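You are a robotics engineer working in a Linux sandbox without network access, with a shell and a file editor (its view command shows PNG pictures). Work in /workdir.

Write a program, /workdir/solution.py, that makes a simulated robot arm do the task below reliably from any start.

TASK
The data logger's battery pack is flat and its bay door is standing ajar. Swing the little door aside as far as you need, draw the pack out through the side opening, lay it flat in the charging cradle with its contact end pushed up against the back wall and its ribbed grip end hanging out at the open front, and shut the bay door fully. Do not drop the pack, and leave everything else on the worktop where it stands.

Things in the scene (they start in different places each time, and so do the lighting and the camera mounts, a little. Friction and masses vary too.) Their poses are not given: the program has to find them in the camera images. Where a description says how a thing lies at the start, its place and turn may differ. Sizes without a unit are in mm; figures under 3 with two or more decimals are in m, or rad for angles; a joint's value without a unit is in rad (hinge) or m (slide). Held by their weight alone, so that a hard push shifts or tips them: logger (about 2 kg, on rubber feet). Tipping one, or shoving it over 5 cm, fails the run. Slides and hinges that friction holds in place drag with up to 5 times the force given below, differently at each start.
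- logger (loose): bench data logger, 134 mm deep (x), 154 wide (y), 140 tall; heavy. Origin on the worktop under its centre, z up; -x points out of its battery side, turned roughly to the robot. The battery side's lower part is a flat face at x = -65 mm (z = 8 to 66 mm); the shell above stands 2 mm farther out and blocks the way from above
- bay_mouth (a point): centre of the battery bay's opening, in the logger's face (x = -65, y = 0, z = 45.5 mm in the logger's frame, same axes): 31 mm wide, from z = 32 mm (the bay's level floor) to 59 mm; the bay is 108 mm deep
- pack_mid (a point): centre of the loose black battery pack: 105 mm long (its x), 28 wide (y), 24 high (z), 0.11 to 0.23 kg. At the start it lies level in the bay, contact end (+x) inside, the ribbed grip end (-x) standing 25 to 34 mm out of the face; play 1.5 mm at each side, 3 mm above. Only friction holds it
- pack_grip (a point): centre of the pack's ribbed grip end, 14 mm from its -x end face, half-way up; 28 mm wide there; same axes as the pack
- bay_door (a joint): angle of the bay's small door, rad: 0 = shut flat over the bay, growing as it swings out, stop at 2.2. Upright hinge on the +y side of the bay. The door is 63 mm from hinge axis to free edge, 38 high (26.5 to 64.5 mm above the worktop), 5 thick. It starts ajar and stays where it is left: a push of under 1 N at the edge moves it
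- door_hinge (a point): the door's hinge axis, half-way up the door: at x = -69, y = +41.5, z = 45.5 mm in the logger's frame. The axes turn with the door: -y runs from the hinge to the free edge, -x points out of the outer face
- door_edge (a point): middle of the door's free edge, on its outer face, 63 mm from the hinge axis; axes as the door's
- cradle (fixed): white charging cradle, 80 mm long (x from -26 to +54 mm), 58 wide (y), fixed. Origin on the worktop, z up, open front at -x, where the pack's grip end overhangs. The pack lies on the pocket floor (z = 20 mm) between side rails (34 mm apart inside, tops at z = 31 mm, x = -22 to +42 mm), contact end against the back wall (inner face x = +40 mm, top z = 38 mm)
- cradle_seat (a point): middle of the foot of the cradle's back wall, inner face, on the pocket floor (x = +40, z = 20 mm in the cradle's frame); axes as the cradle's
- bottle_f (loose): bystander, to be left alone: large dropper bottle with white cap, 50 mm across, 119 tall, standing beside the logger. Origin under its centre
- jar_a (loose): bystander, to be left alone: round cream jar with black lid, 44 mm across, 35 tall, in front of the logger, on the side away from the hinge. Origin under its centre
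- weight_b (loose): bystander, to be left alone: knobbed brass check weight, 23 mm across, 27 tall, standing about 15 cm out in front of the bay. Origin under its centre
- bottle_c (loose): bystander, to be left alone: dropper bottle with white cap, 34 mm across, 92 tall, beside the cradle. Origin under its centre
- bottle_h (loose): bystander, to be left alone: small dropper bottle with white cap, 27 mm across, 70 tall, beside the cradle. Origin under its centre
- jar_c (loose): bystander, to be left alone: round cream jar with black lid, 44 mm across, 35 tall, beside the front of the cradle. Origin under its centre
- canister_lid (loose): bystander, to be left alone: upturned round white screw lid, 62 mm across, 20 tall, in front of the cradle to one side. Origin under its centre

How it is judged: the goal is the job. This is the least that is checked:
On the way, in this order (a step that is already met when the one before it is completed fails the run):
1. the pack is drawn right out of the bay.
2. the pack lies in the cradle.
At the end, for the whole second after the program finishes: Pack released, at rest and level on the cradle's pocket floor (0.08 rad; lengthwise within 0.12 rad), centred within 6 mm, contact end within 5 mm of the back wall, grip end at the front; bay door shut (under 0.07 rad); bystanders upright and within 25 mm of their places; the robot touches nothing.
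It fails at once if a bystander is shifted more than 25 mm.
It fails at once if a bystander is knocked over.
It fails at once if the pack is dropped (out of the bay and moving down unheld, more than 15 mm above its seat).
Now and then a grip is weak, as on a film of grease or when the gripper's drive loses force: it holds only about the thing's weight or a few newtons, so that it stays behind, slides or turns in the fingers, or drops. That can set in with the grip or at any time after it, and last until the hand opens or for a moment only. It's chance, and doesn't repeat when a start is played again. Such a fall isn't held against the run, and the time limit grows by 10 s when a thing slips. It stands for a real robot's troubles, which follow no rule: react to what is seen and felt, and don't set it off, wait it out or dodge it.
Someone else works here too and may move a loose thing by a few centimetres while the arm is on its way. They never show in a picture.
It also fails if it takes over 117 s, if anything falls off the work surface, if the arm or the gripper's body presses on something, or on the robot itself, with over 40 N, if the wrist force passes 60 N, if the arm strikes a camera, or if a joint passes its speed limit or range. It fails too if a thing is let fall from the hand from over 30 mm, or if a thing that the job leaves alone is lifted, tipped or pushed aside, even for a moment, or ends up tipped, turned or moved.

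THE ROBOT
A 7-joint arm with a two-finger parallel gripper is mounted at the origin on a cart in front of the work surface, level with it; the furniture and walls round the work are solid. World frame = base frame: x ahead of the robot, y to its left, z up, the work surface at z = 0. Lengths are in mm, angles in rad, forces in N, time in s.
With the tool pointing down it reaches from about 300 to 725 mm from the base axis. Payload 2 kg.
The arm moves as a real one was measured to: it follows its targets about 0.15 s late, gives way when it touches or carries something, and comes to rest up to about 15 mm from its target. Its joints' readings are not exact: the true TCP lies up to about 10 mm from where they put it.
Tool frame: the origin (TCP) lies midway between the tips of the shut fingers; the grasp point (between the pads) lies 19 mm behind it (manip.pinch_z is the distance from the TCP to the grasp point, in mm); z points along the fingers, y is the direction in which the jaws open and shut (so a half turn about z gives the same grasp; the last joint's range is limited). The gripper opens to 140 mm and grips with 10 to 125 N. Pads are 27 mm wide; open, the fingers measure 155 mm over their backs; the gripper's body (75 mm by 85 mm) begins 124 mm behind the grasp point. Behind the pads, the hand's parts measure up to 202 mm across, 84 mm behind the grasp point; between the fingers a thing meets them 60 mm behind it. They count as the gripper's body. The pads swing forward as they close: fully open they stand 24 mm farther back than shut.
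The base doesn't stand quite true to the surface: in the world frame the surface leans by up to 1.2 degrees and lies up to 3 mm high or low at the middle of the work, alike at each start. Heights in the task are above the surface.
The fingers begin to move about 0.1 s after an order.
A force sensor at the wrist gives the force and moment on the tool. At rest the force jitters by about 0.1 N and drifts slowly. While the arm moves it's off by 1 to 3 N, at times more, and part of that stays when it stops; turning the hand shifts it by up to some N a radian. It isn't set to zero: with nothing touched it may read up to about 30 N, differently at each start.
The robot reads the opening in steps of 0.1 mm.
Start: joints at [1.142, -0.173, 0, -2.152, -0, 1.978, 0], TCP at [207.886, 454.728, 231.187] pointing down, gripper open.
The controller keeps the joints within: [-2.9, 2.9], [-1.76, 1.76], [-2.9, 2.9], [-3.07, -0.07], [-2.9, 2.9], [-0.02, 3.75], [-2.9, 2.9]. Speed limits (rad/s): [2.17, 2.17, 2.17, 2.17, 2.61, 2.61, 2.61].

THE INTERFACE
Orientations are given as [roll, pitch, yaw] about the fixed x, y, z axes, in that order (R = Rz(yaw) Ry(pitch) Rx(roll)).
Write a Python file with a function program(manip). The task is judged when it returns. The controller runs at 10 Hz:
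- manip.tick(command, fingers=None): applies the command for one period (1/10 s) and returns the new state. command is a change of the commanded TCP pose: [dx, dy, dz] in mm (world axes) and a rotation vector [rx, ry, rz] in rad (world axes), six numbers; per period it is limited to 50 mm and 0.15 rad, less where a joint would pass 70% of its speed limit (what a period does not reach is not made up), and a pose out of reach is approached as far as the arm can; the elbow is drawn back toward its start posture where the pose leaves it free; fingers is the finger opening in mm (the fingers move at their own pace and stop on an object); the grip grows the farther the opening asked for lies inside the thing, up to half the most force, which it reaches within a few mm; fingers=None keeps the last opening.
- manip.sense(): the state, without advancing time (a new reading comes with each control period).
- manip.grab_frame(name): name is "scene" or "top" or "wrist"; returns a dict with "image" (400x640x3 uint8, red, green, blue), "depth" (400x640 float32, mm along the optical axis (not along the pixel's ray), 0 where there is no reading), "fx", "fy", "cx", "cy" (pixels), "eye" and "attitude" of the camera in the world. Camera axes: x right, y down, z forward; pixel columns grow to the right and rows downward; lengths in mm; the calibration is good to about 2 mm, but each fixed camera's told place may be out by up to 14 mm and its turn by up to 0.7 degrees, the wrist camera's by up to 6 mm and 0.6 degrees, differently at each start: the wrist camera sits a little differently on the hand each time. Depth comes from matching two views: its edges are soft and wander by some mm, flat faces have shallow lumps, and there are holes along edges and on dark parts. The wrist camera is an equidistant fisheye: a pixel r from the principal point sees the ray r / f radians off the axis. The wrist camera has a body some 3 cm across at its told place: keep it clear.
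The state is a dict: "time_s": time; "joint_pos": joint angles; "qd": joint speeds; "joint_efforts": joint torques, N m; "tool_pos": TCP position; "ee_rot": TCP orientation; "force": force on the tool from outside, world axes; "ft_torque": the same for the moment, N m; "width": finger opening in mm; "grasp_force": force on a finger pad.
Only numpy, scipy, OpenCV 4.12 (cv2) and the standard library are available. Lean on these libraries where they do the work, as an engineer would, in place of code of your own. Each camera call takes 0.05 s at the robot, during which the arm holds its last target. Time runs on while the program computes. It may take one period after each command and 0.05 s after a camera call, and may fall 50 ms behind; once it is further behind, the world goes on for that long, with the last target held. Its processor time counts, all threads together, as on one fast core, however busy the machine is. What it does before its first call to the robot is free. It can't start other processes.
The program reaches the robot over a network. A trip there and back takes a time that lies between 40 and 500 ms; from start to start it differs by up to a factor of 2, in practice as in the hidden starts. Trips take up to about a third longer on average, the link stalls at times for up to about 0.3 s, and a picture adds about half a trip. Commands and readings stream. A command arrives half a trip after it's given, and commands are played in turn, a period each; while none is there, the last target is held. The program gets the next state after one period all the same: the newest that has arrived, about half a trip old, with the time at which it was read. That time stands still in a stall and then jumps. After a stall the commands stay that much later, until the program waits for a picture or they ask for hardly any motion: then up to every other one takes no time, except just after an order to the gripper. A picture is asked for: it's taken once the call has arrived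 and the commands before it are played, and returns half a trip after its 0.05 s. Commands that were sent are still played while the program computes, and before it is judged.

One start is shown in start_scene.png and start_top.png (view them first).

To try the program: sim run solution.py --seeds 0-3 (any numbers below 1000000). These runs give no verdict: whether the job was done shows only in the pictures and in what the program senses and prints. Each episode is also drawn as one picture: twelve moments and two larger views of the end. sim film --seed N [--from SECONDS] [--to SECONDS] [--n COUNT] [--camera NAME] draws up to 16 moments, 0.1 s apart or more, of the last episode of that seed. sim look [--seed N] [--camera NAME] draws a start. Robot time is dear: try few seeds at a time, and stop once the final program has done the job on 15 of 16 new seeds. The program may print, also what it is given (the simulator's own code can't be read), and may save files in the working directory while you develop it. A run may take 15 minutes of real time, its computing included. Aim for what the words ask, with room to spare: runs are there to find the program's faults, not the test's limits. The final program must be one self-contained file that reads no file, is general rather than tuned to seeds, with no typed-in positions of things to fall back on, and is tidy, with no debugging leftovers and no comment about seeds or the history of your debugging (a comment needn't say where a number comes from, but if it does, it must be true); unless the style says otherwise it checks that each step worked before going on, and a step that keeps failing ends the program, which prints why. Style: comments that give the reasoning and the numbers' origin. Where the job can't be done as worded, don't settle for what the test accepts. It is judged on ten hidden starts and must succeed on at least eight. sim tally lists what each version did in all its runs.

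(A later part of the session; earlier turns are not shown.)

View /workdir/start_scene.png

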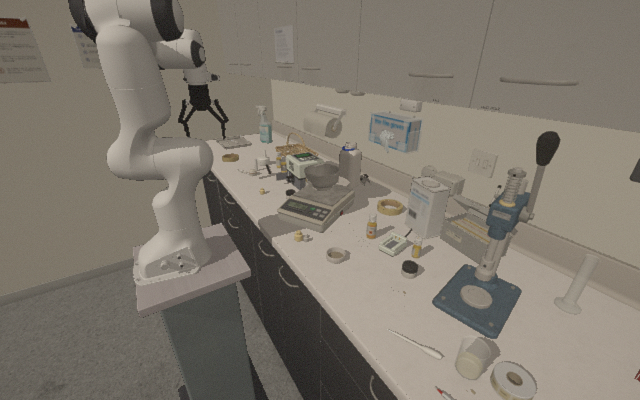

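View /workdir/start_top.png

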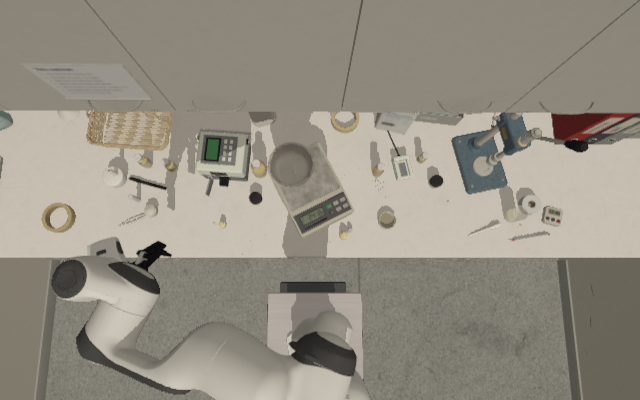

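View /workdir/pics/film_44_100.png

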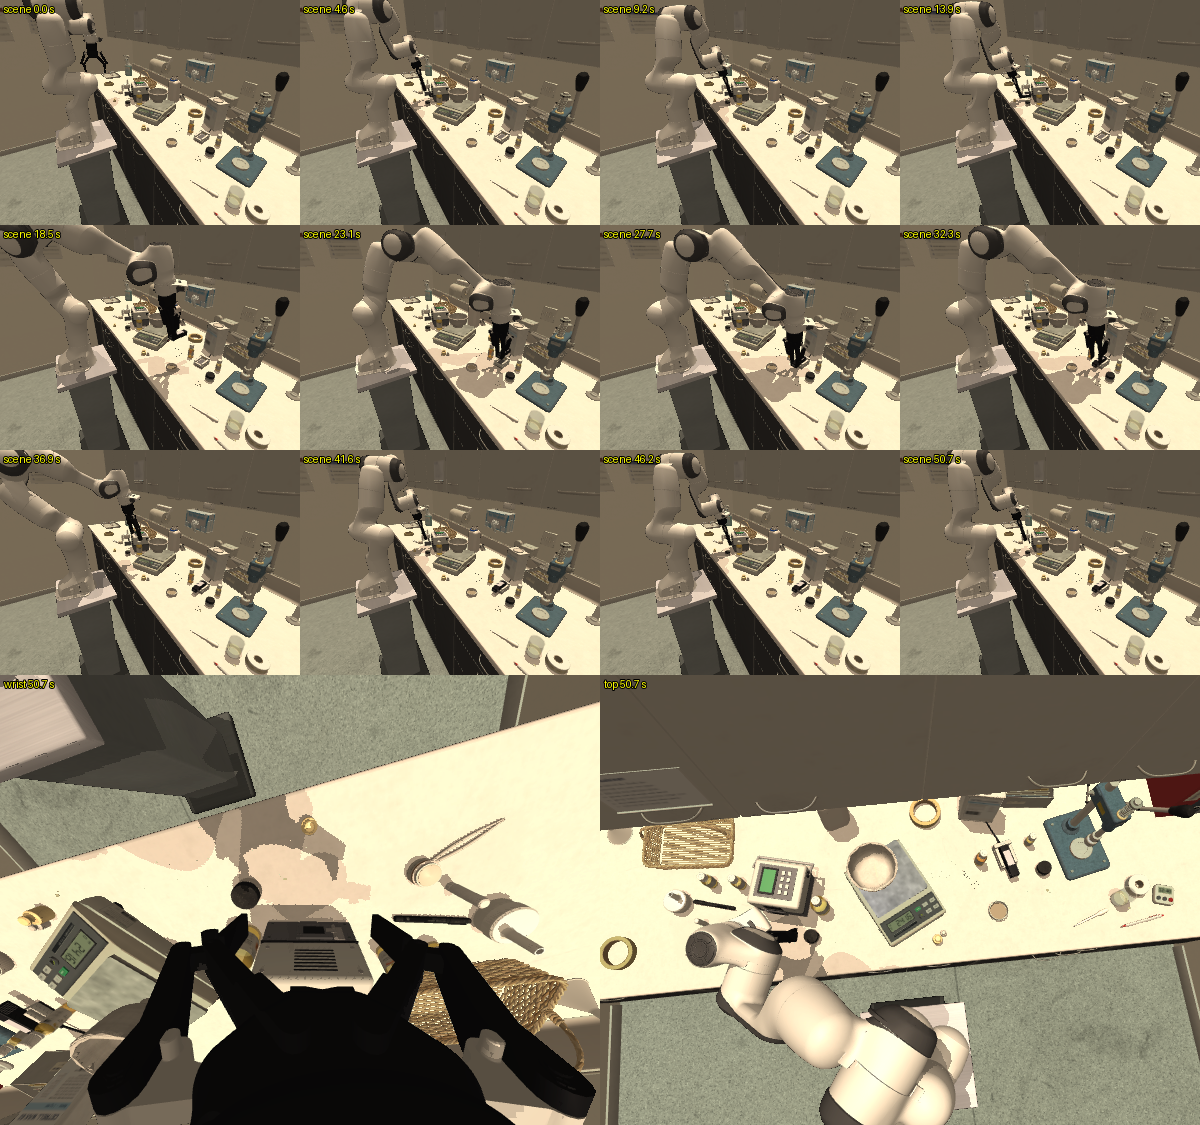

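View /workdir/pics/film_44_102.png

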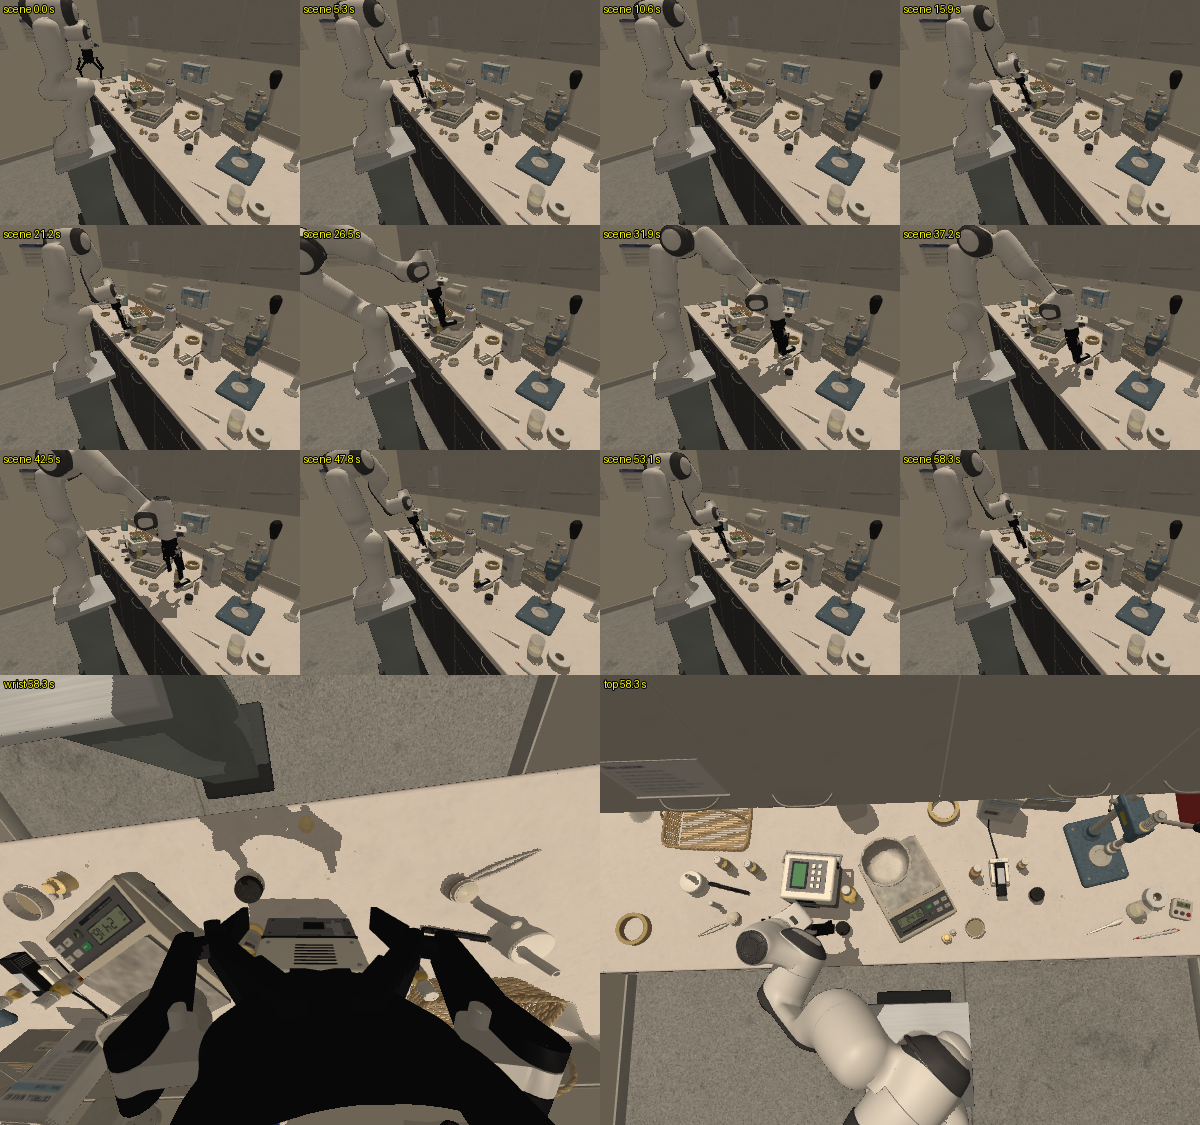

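```bash
cd /workdir && sim run solution.py --seeds 104-107; sim tally | tail -3
```

```text
seed 104: ran (48.43 s, 0.69 s of it while the program computed)
  peaks (forces smoothed over 0.04 s; joint_speed as a share of its limit): {'wrist_N': 6.47, 'joint_speed': 0.33}
  printed:
     31.6 s  pack seated: 0.4 mm from the back wall, 1.9 off centre, 0.0 above the floor, tilted 0.018 and turned 0.033 rad
     46.7 s  door shut: -0.012 rad
     46.7 s  done
seed 105: ran (55.48 s, 0.67 s of it while the program computed)
  peaks (forces smoothed over 0.04 s; joint_speed as a share of its limit): {'wrist_N': 6.88, 'joint_speed': 0.3}
  printed:
     10.7 s  door opened to 1.63 rad
     39.1 s  pack seated: 0.8 mm from the back wall, -0.1 off centre, -0.0 above the floor, tilted 0.012 and turned -0.003 rad
     53.7 s  door shut: 0.003 rad
     53.7 s  done
seed 106: ran (58.46 s, 0.71 s of it while the program computed)
  peaks (forces smoothed over 0.04 s; joint_speed as a share of its limit): {'wrist_N': 5.78, 'joint_speed': 0.38}
  printed:
     12.6 s  door opened to 1.61 rad
     41.0 s  pack seated: 0.3 mm from the back wall, -3.2 off centre, -0.3 above the floor, tilted 0.013 and turned 0.009 rad
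     56.6 s  door shut: -0.004 rad
     56.6 s  done
seed 107: ran (57.1 s, 0.66 s of it while the program computed)
  peaks (forces smoothed over 0.04 s; joint_speed as a share of its limit): {'wrist_N': 7.68, 'joint_speed': 0.33}
  printed:
     11.1 s  door opened to 1.64 rad
     39.9 s  pack seated: 1.8 mm from the back wall, -0.5 off centre, 0.1 above the floor, tilted 0.012 and turned 0.014 rad
     55.1 s  door shut: 0.002 rad
     55.1 s  done
seed 104 drawn, picture: /workdir/pics/film_48_104.png
seed 105 drawn, picture: /workdir/pics/film_48_105.png
seed 106 drawn, picture: /workdir/pics/film_48_106.png
seed 107 drawn, picture: /workdir/pics/film_48_107.png
4 run
version 22, e2.py: 1 runs, on seeds 9; peak wrist force 8 N, highest fall 0 mm, largest shift of a thing to be left alone 0 mm
version 23, e1.py: 1 runs, on seeds 8; peak wrist force 6 N, highest fall 96 mm, largest shift of a thing to be left alone 0 mm
version 24, solution.py as it stands: 8 runs, on seeds 100-107; peak wrist force 8 N, highest fall 0 mm, largest shift of a thing to be left alone 0 mm
```

```bash
cd /workdir && sim run solution.py --seeds 108-111
```

```text
seed 108: ran (57.56 s, 0.68 s of it while the program computed)
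  peaks (forces smoothed over 0.04 s; joint_speed as a share of its limit): {'wrist_N': 6.5, 'joint_speed': 0.37}
  printed:
     10.9 s  door opened to 1.65 rad
     39.9 s  pack seated: 0.7 mm from the back wall, -1.0 off centre, -0.1 above the floor, tilted 0.002 and turned -0.030 rad
     55.8 s  door shut: -0.002 rad
     55.8 s  done
seed 109: ran (65.74 s, 0.78 s of it while the program computed)
  peaks (forces smoothed over 0.04 s; joint_speed as a share of its limit): {'wrist_N': 7.32, 'joint_speed': 0.3}
  printed:
     13.2 s  door opened to 1.67 rad
     20.4 s  moving the pack: the fingers have no firm grip on the pack
     48.5 s  pack seated: 0.7 mm from the back wall, -1.6 off centre, 0.1 above the floor, tilted 0.010 and turned 0.022 rad
     64.0 s  door shut: -0.014 rad
     64.0 s  done
seed 110: ran (51.09 s, 0.65 s of it while the program computed)
  peaks (forces smoothed over 0.04 s; joint_speed as a share of its limit): {'wrist_N': 7.19, 'joint_speed': 0.31}
  printed:
     34.1 s  pack seated: 0.5 mm from the back wall, -2.5 off centre, 0.3 above the floor, tilted 0.014 and turned -0.007 rad
     49.2 s  door shut: -0.000 rad
     49.2 s  done
seed 111: ran (53.28 s, 0.68 s of it while the program computed)
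  peaks (forces smoothed over 0.04 s; joint_speed as a share of its limit): {'wrist_N': 7.25, 'joint_speed': 0.31}
  printed:
     35.0 s  pack seated: 0.7 mm from the back wall, -2.1 off centre, -0.3 above the floor, tilted 0.010 and turned 0.013 rad
     51.3 s  door shut: 0.014 rad
     51.3 s  done
seed 108 drawn, picture: /workdir/pics/film_52_108.png
seed 109 drawn, picture: /workdir/pics/film_52_109.png
seed 110 drawn, picture: /workdir/pics/film_52_110.png
seed 111 drawn, picture: /workdir/pics/film_52_111.png
4 run
```

```bash
cd /workdir && sim run solution.py --seeds 112-115; sim tally | tail -1; sim film --seed 109 --from 17 --to 32 --n 12 --camera wrist
```

```text
seed 112: ran (52.83 s, 0.68 s of it while the program computed)
  peaks (forces smoothed over 0.04 s; joint_speed as a share of its limit): {'wrist_N': 6.34, 'joint_speed': 0.4}
  printed:
     34.3 s  pack seated: 0.6 mm from the back wall, 0.7 off centre, -0.2 above the floor, tilted 0.007 and turned 0.019 rad
     50.8 s  door shut: -0.006 rad
     50.8 s  done
seed 113: ran (55.88 s, 0.66 s of it while the program computed)
  peaks (forces smoothed over 0.04 s; joint_speed as a share of its limit): {'wrist_N': 6.55, 'joint_speed': 0.31}
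  printed:
     11.6 s  door opened to 1.65 rad
     39.1 s  pack seated: 0.8 mm from the back wall, -0.5 off centre, -0.1 above the floor, tilted 0.008 and turned -0.012 rad
     54.0 s  door shut: -0.008 rad
     54.0 s  done
seed 114: ran (57.7 s, 0.68 s of it while the program computed)
  peaks (forces smoothed over 0.04 s; joint_speed as a share of its limit): {'wrist_N': 6.5, 'joint_speed': 0.33}
  printed:
     12.4 s  door opened to 1.68 rad
     40.5 s  pack seated: 1.2 mm from the back wall, -2.3 off centre, -0.2 above the floor, tilted 0.030 and turned -0.007 rad
     55.9 s  door shut: 0.009 rad
     55.9 s  done
seed 115: ran (60.73 s, 0.68 s of it while the program computed)
  peaks (forces smoothed over 0.04 s; joint_speed as a share of its limit): {'wrist_N': 6.91, 'joint_speed': 0.37}
  printed:
     12.6 s  door opened to 1.63 rad
     43.2 s  pack seated: 0.1 mm from the back wall, -3.5 off centre, -0.4 above the floor, tilted 0.011 and turned 0.028 rad
     58.8 s  door shut: -0.012 rad
     58.8 s  done
seed 112 drawn, picture: /workdir/pics/film_56_112.png
seed 113 drawn, picture: /workdir/pics/film_56_113.png
seed 114 drawn, picture: /workdir/pics/film_56_114.png
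seed 115 drawn, picture: /workdir/pics/film_56_115.png
4 run
version 24, solution.py as it stands: 16 runs, on seeds 100-115; peak wrist force 8 N, highest fall 0 mm, largest shift of a thing to be left alone 0 mm
picture: /workdir/pics/part_3_109.png
```

View /workdir/pics/part_3_109.png

```bash
cd /workdir && python - <<'EOF'
import cv2,glob,numpy as np
ims=[]
for s in range(100,116):
    im=cv2.imread(glob.glob(f'pics/film_*_{s}.png')[0])
    w=im[675+190:675+330,200:400]; t=im[675+110:675+280,600+330:600+480]
    a=np.hstack([cv2.resize(w,(243,170)),t]); cv2.putText(a,str(s),(4,16),0,.55,(0,0,255),2); ims.append(a)
cv2.imwrite('a.png',np.vstack([np.hstack(ims[i:i+4]) for i in range(0,16,4)]))
EOF
grep -n -i "dbg\|seed\|open(" solution.py; wc -l solution.py; sim tally | head -3
```

View /workdir/a.png

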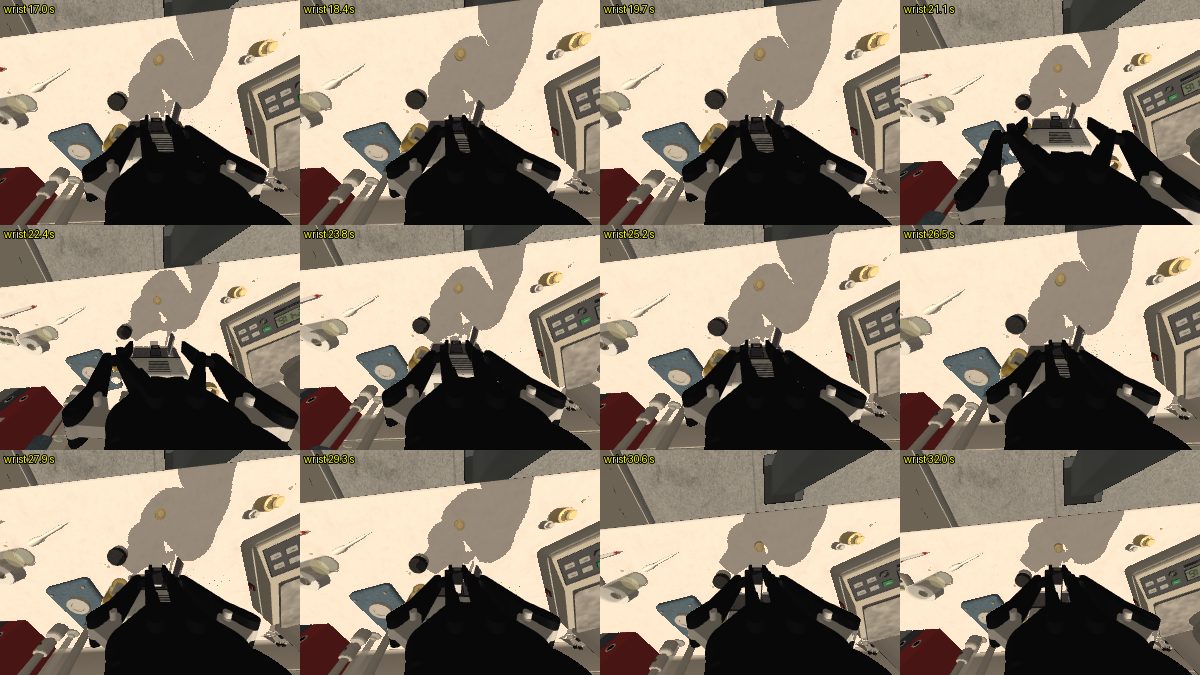

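```text
1097 solution.py
versions 1-12: 29 runs
version 13, e1.py: 1 runs, on seeds 2; peak wrist force 7 N, highest fall 0 mm, largest shift of a thing to be left alone 0 mm
version 14, e4.py: 1 runs, on seeds 5; peak wrist force 7 N, highest fall 0 mm, largest shift of a thing to be left alone 0 mm
```

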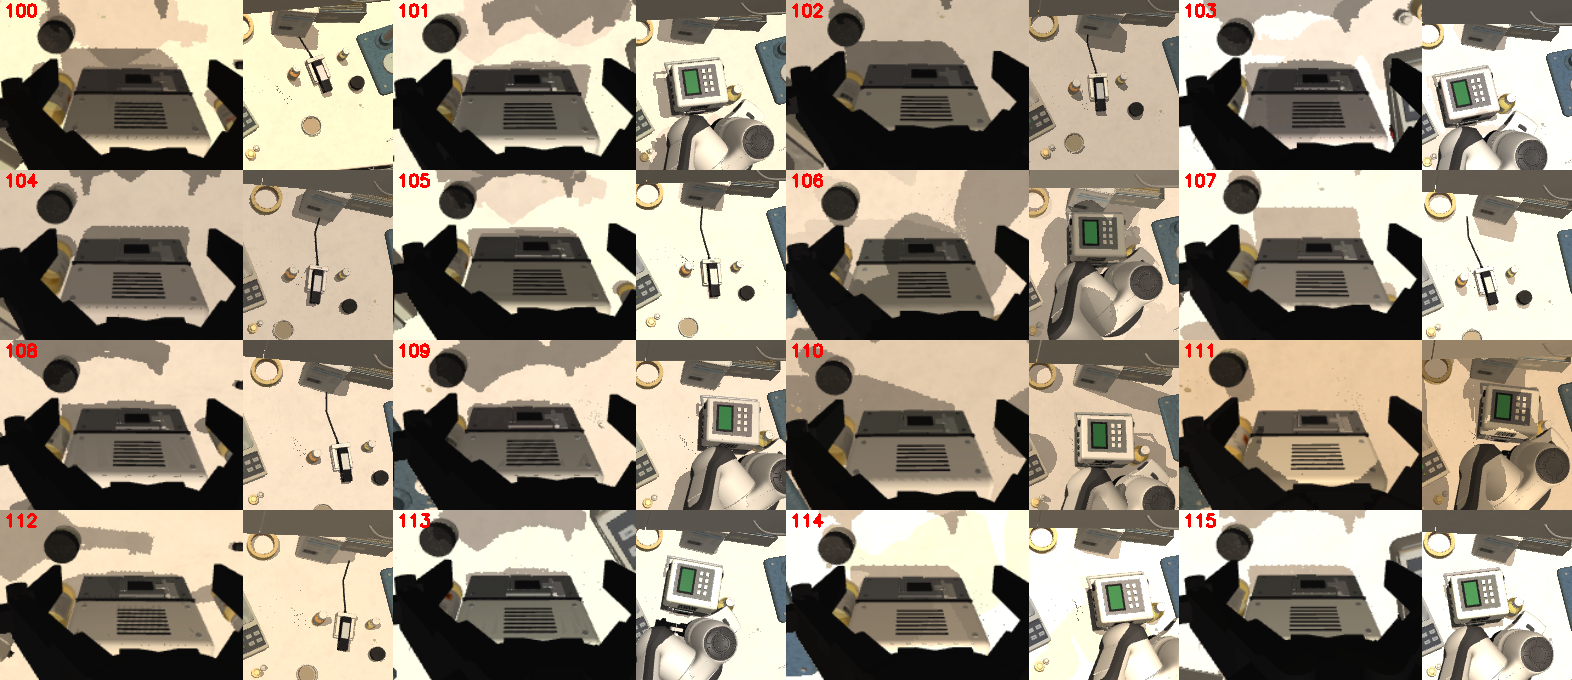

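```bash
cd /workdir && python - <<'EOF'
import cv2,glob,numpy as np
ims=[]
for s in (101,103,106,109,110,111,113,114,115):
    im=cv2.imread(glob.glob(f'pics/film_*_{s}.png')[0])
    a=cv2.resize(im[675+120:675+290,600+80:600+290],None,fx=2,fy=2); cv2.putText(a,str(s),(4,16),0,.55,(0,0,255),2); ims.append(a)
cv2.imwrite('a.png',np.vstack([np.hstack(ims[i:i+3]) for i in range(0,9,3)]))
EOF
```

View /workdir/a.png

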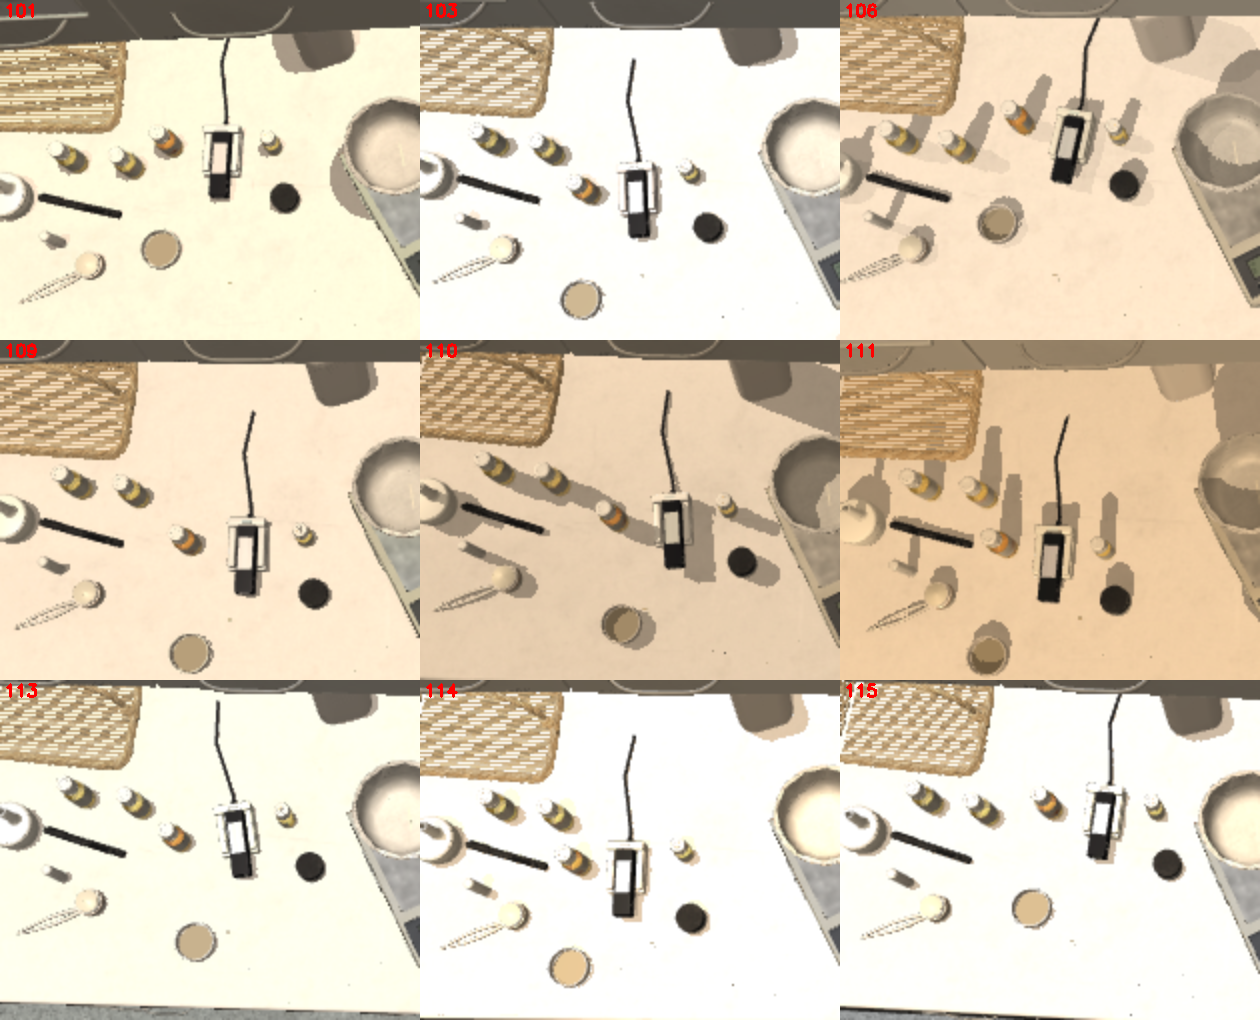

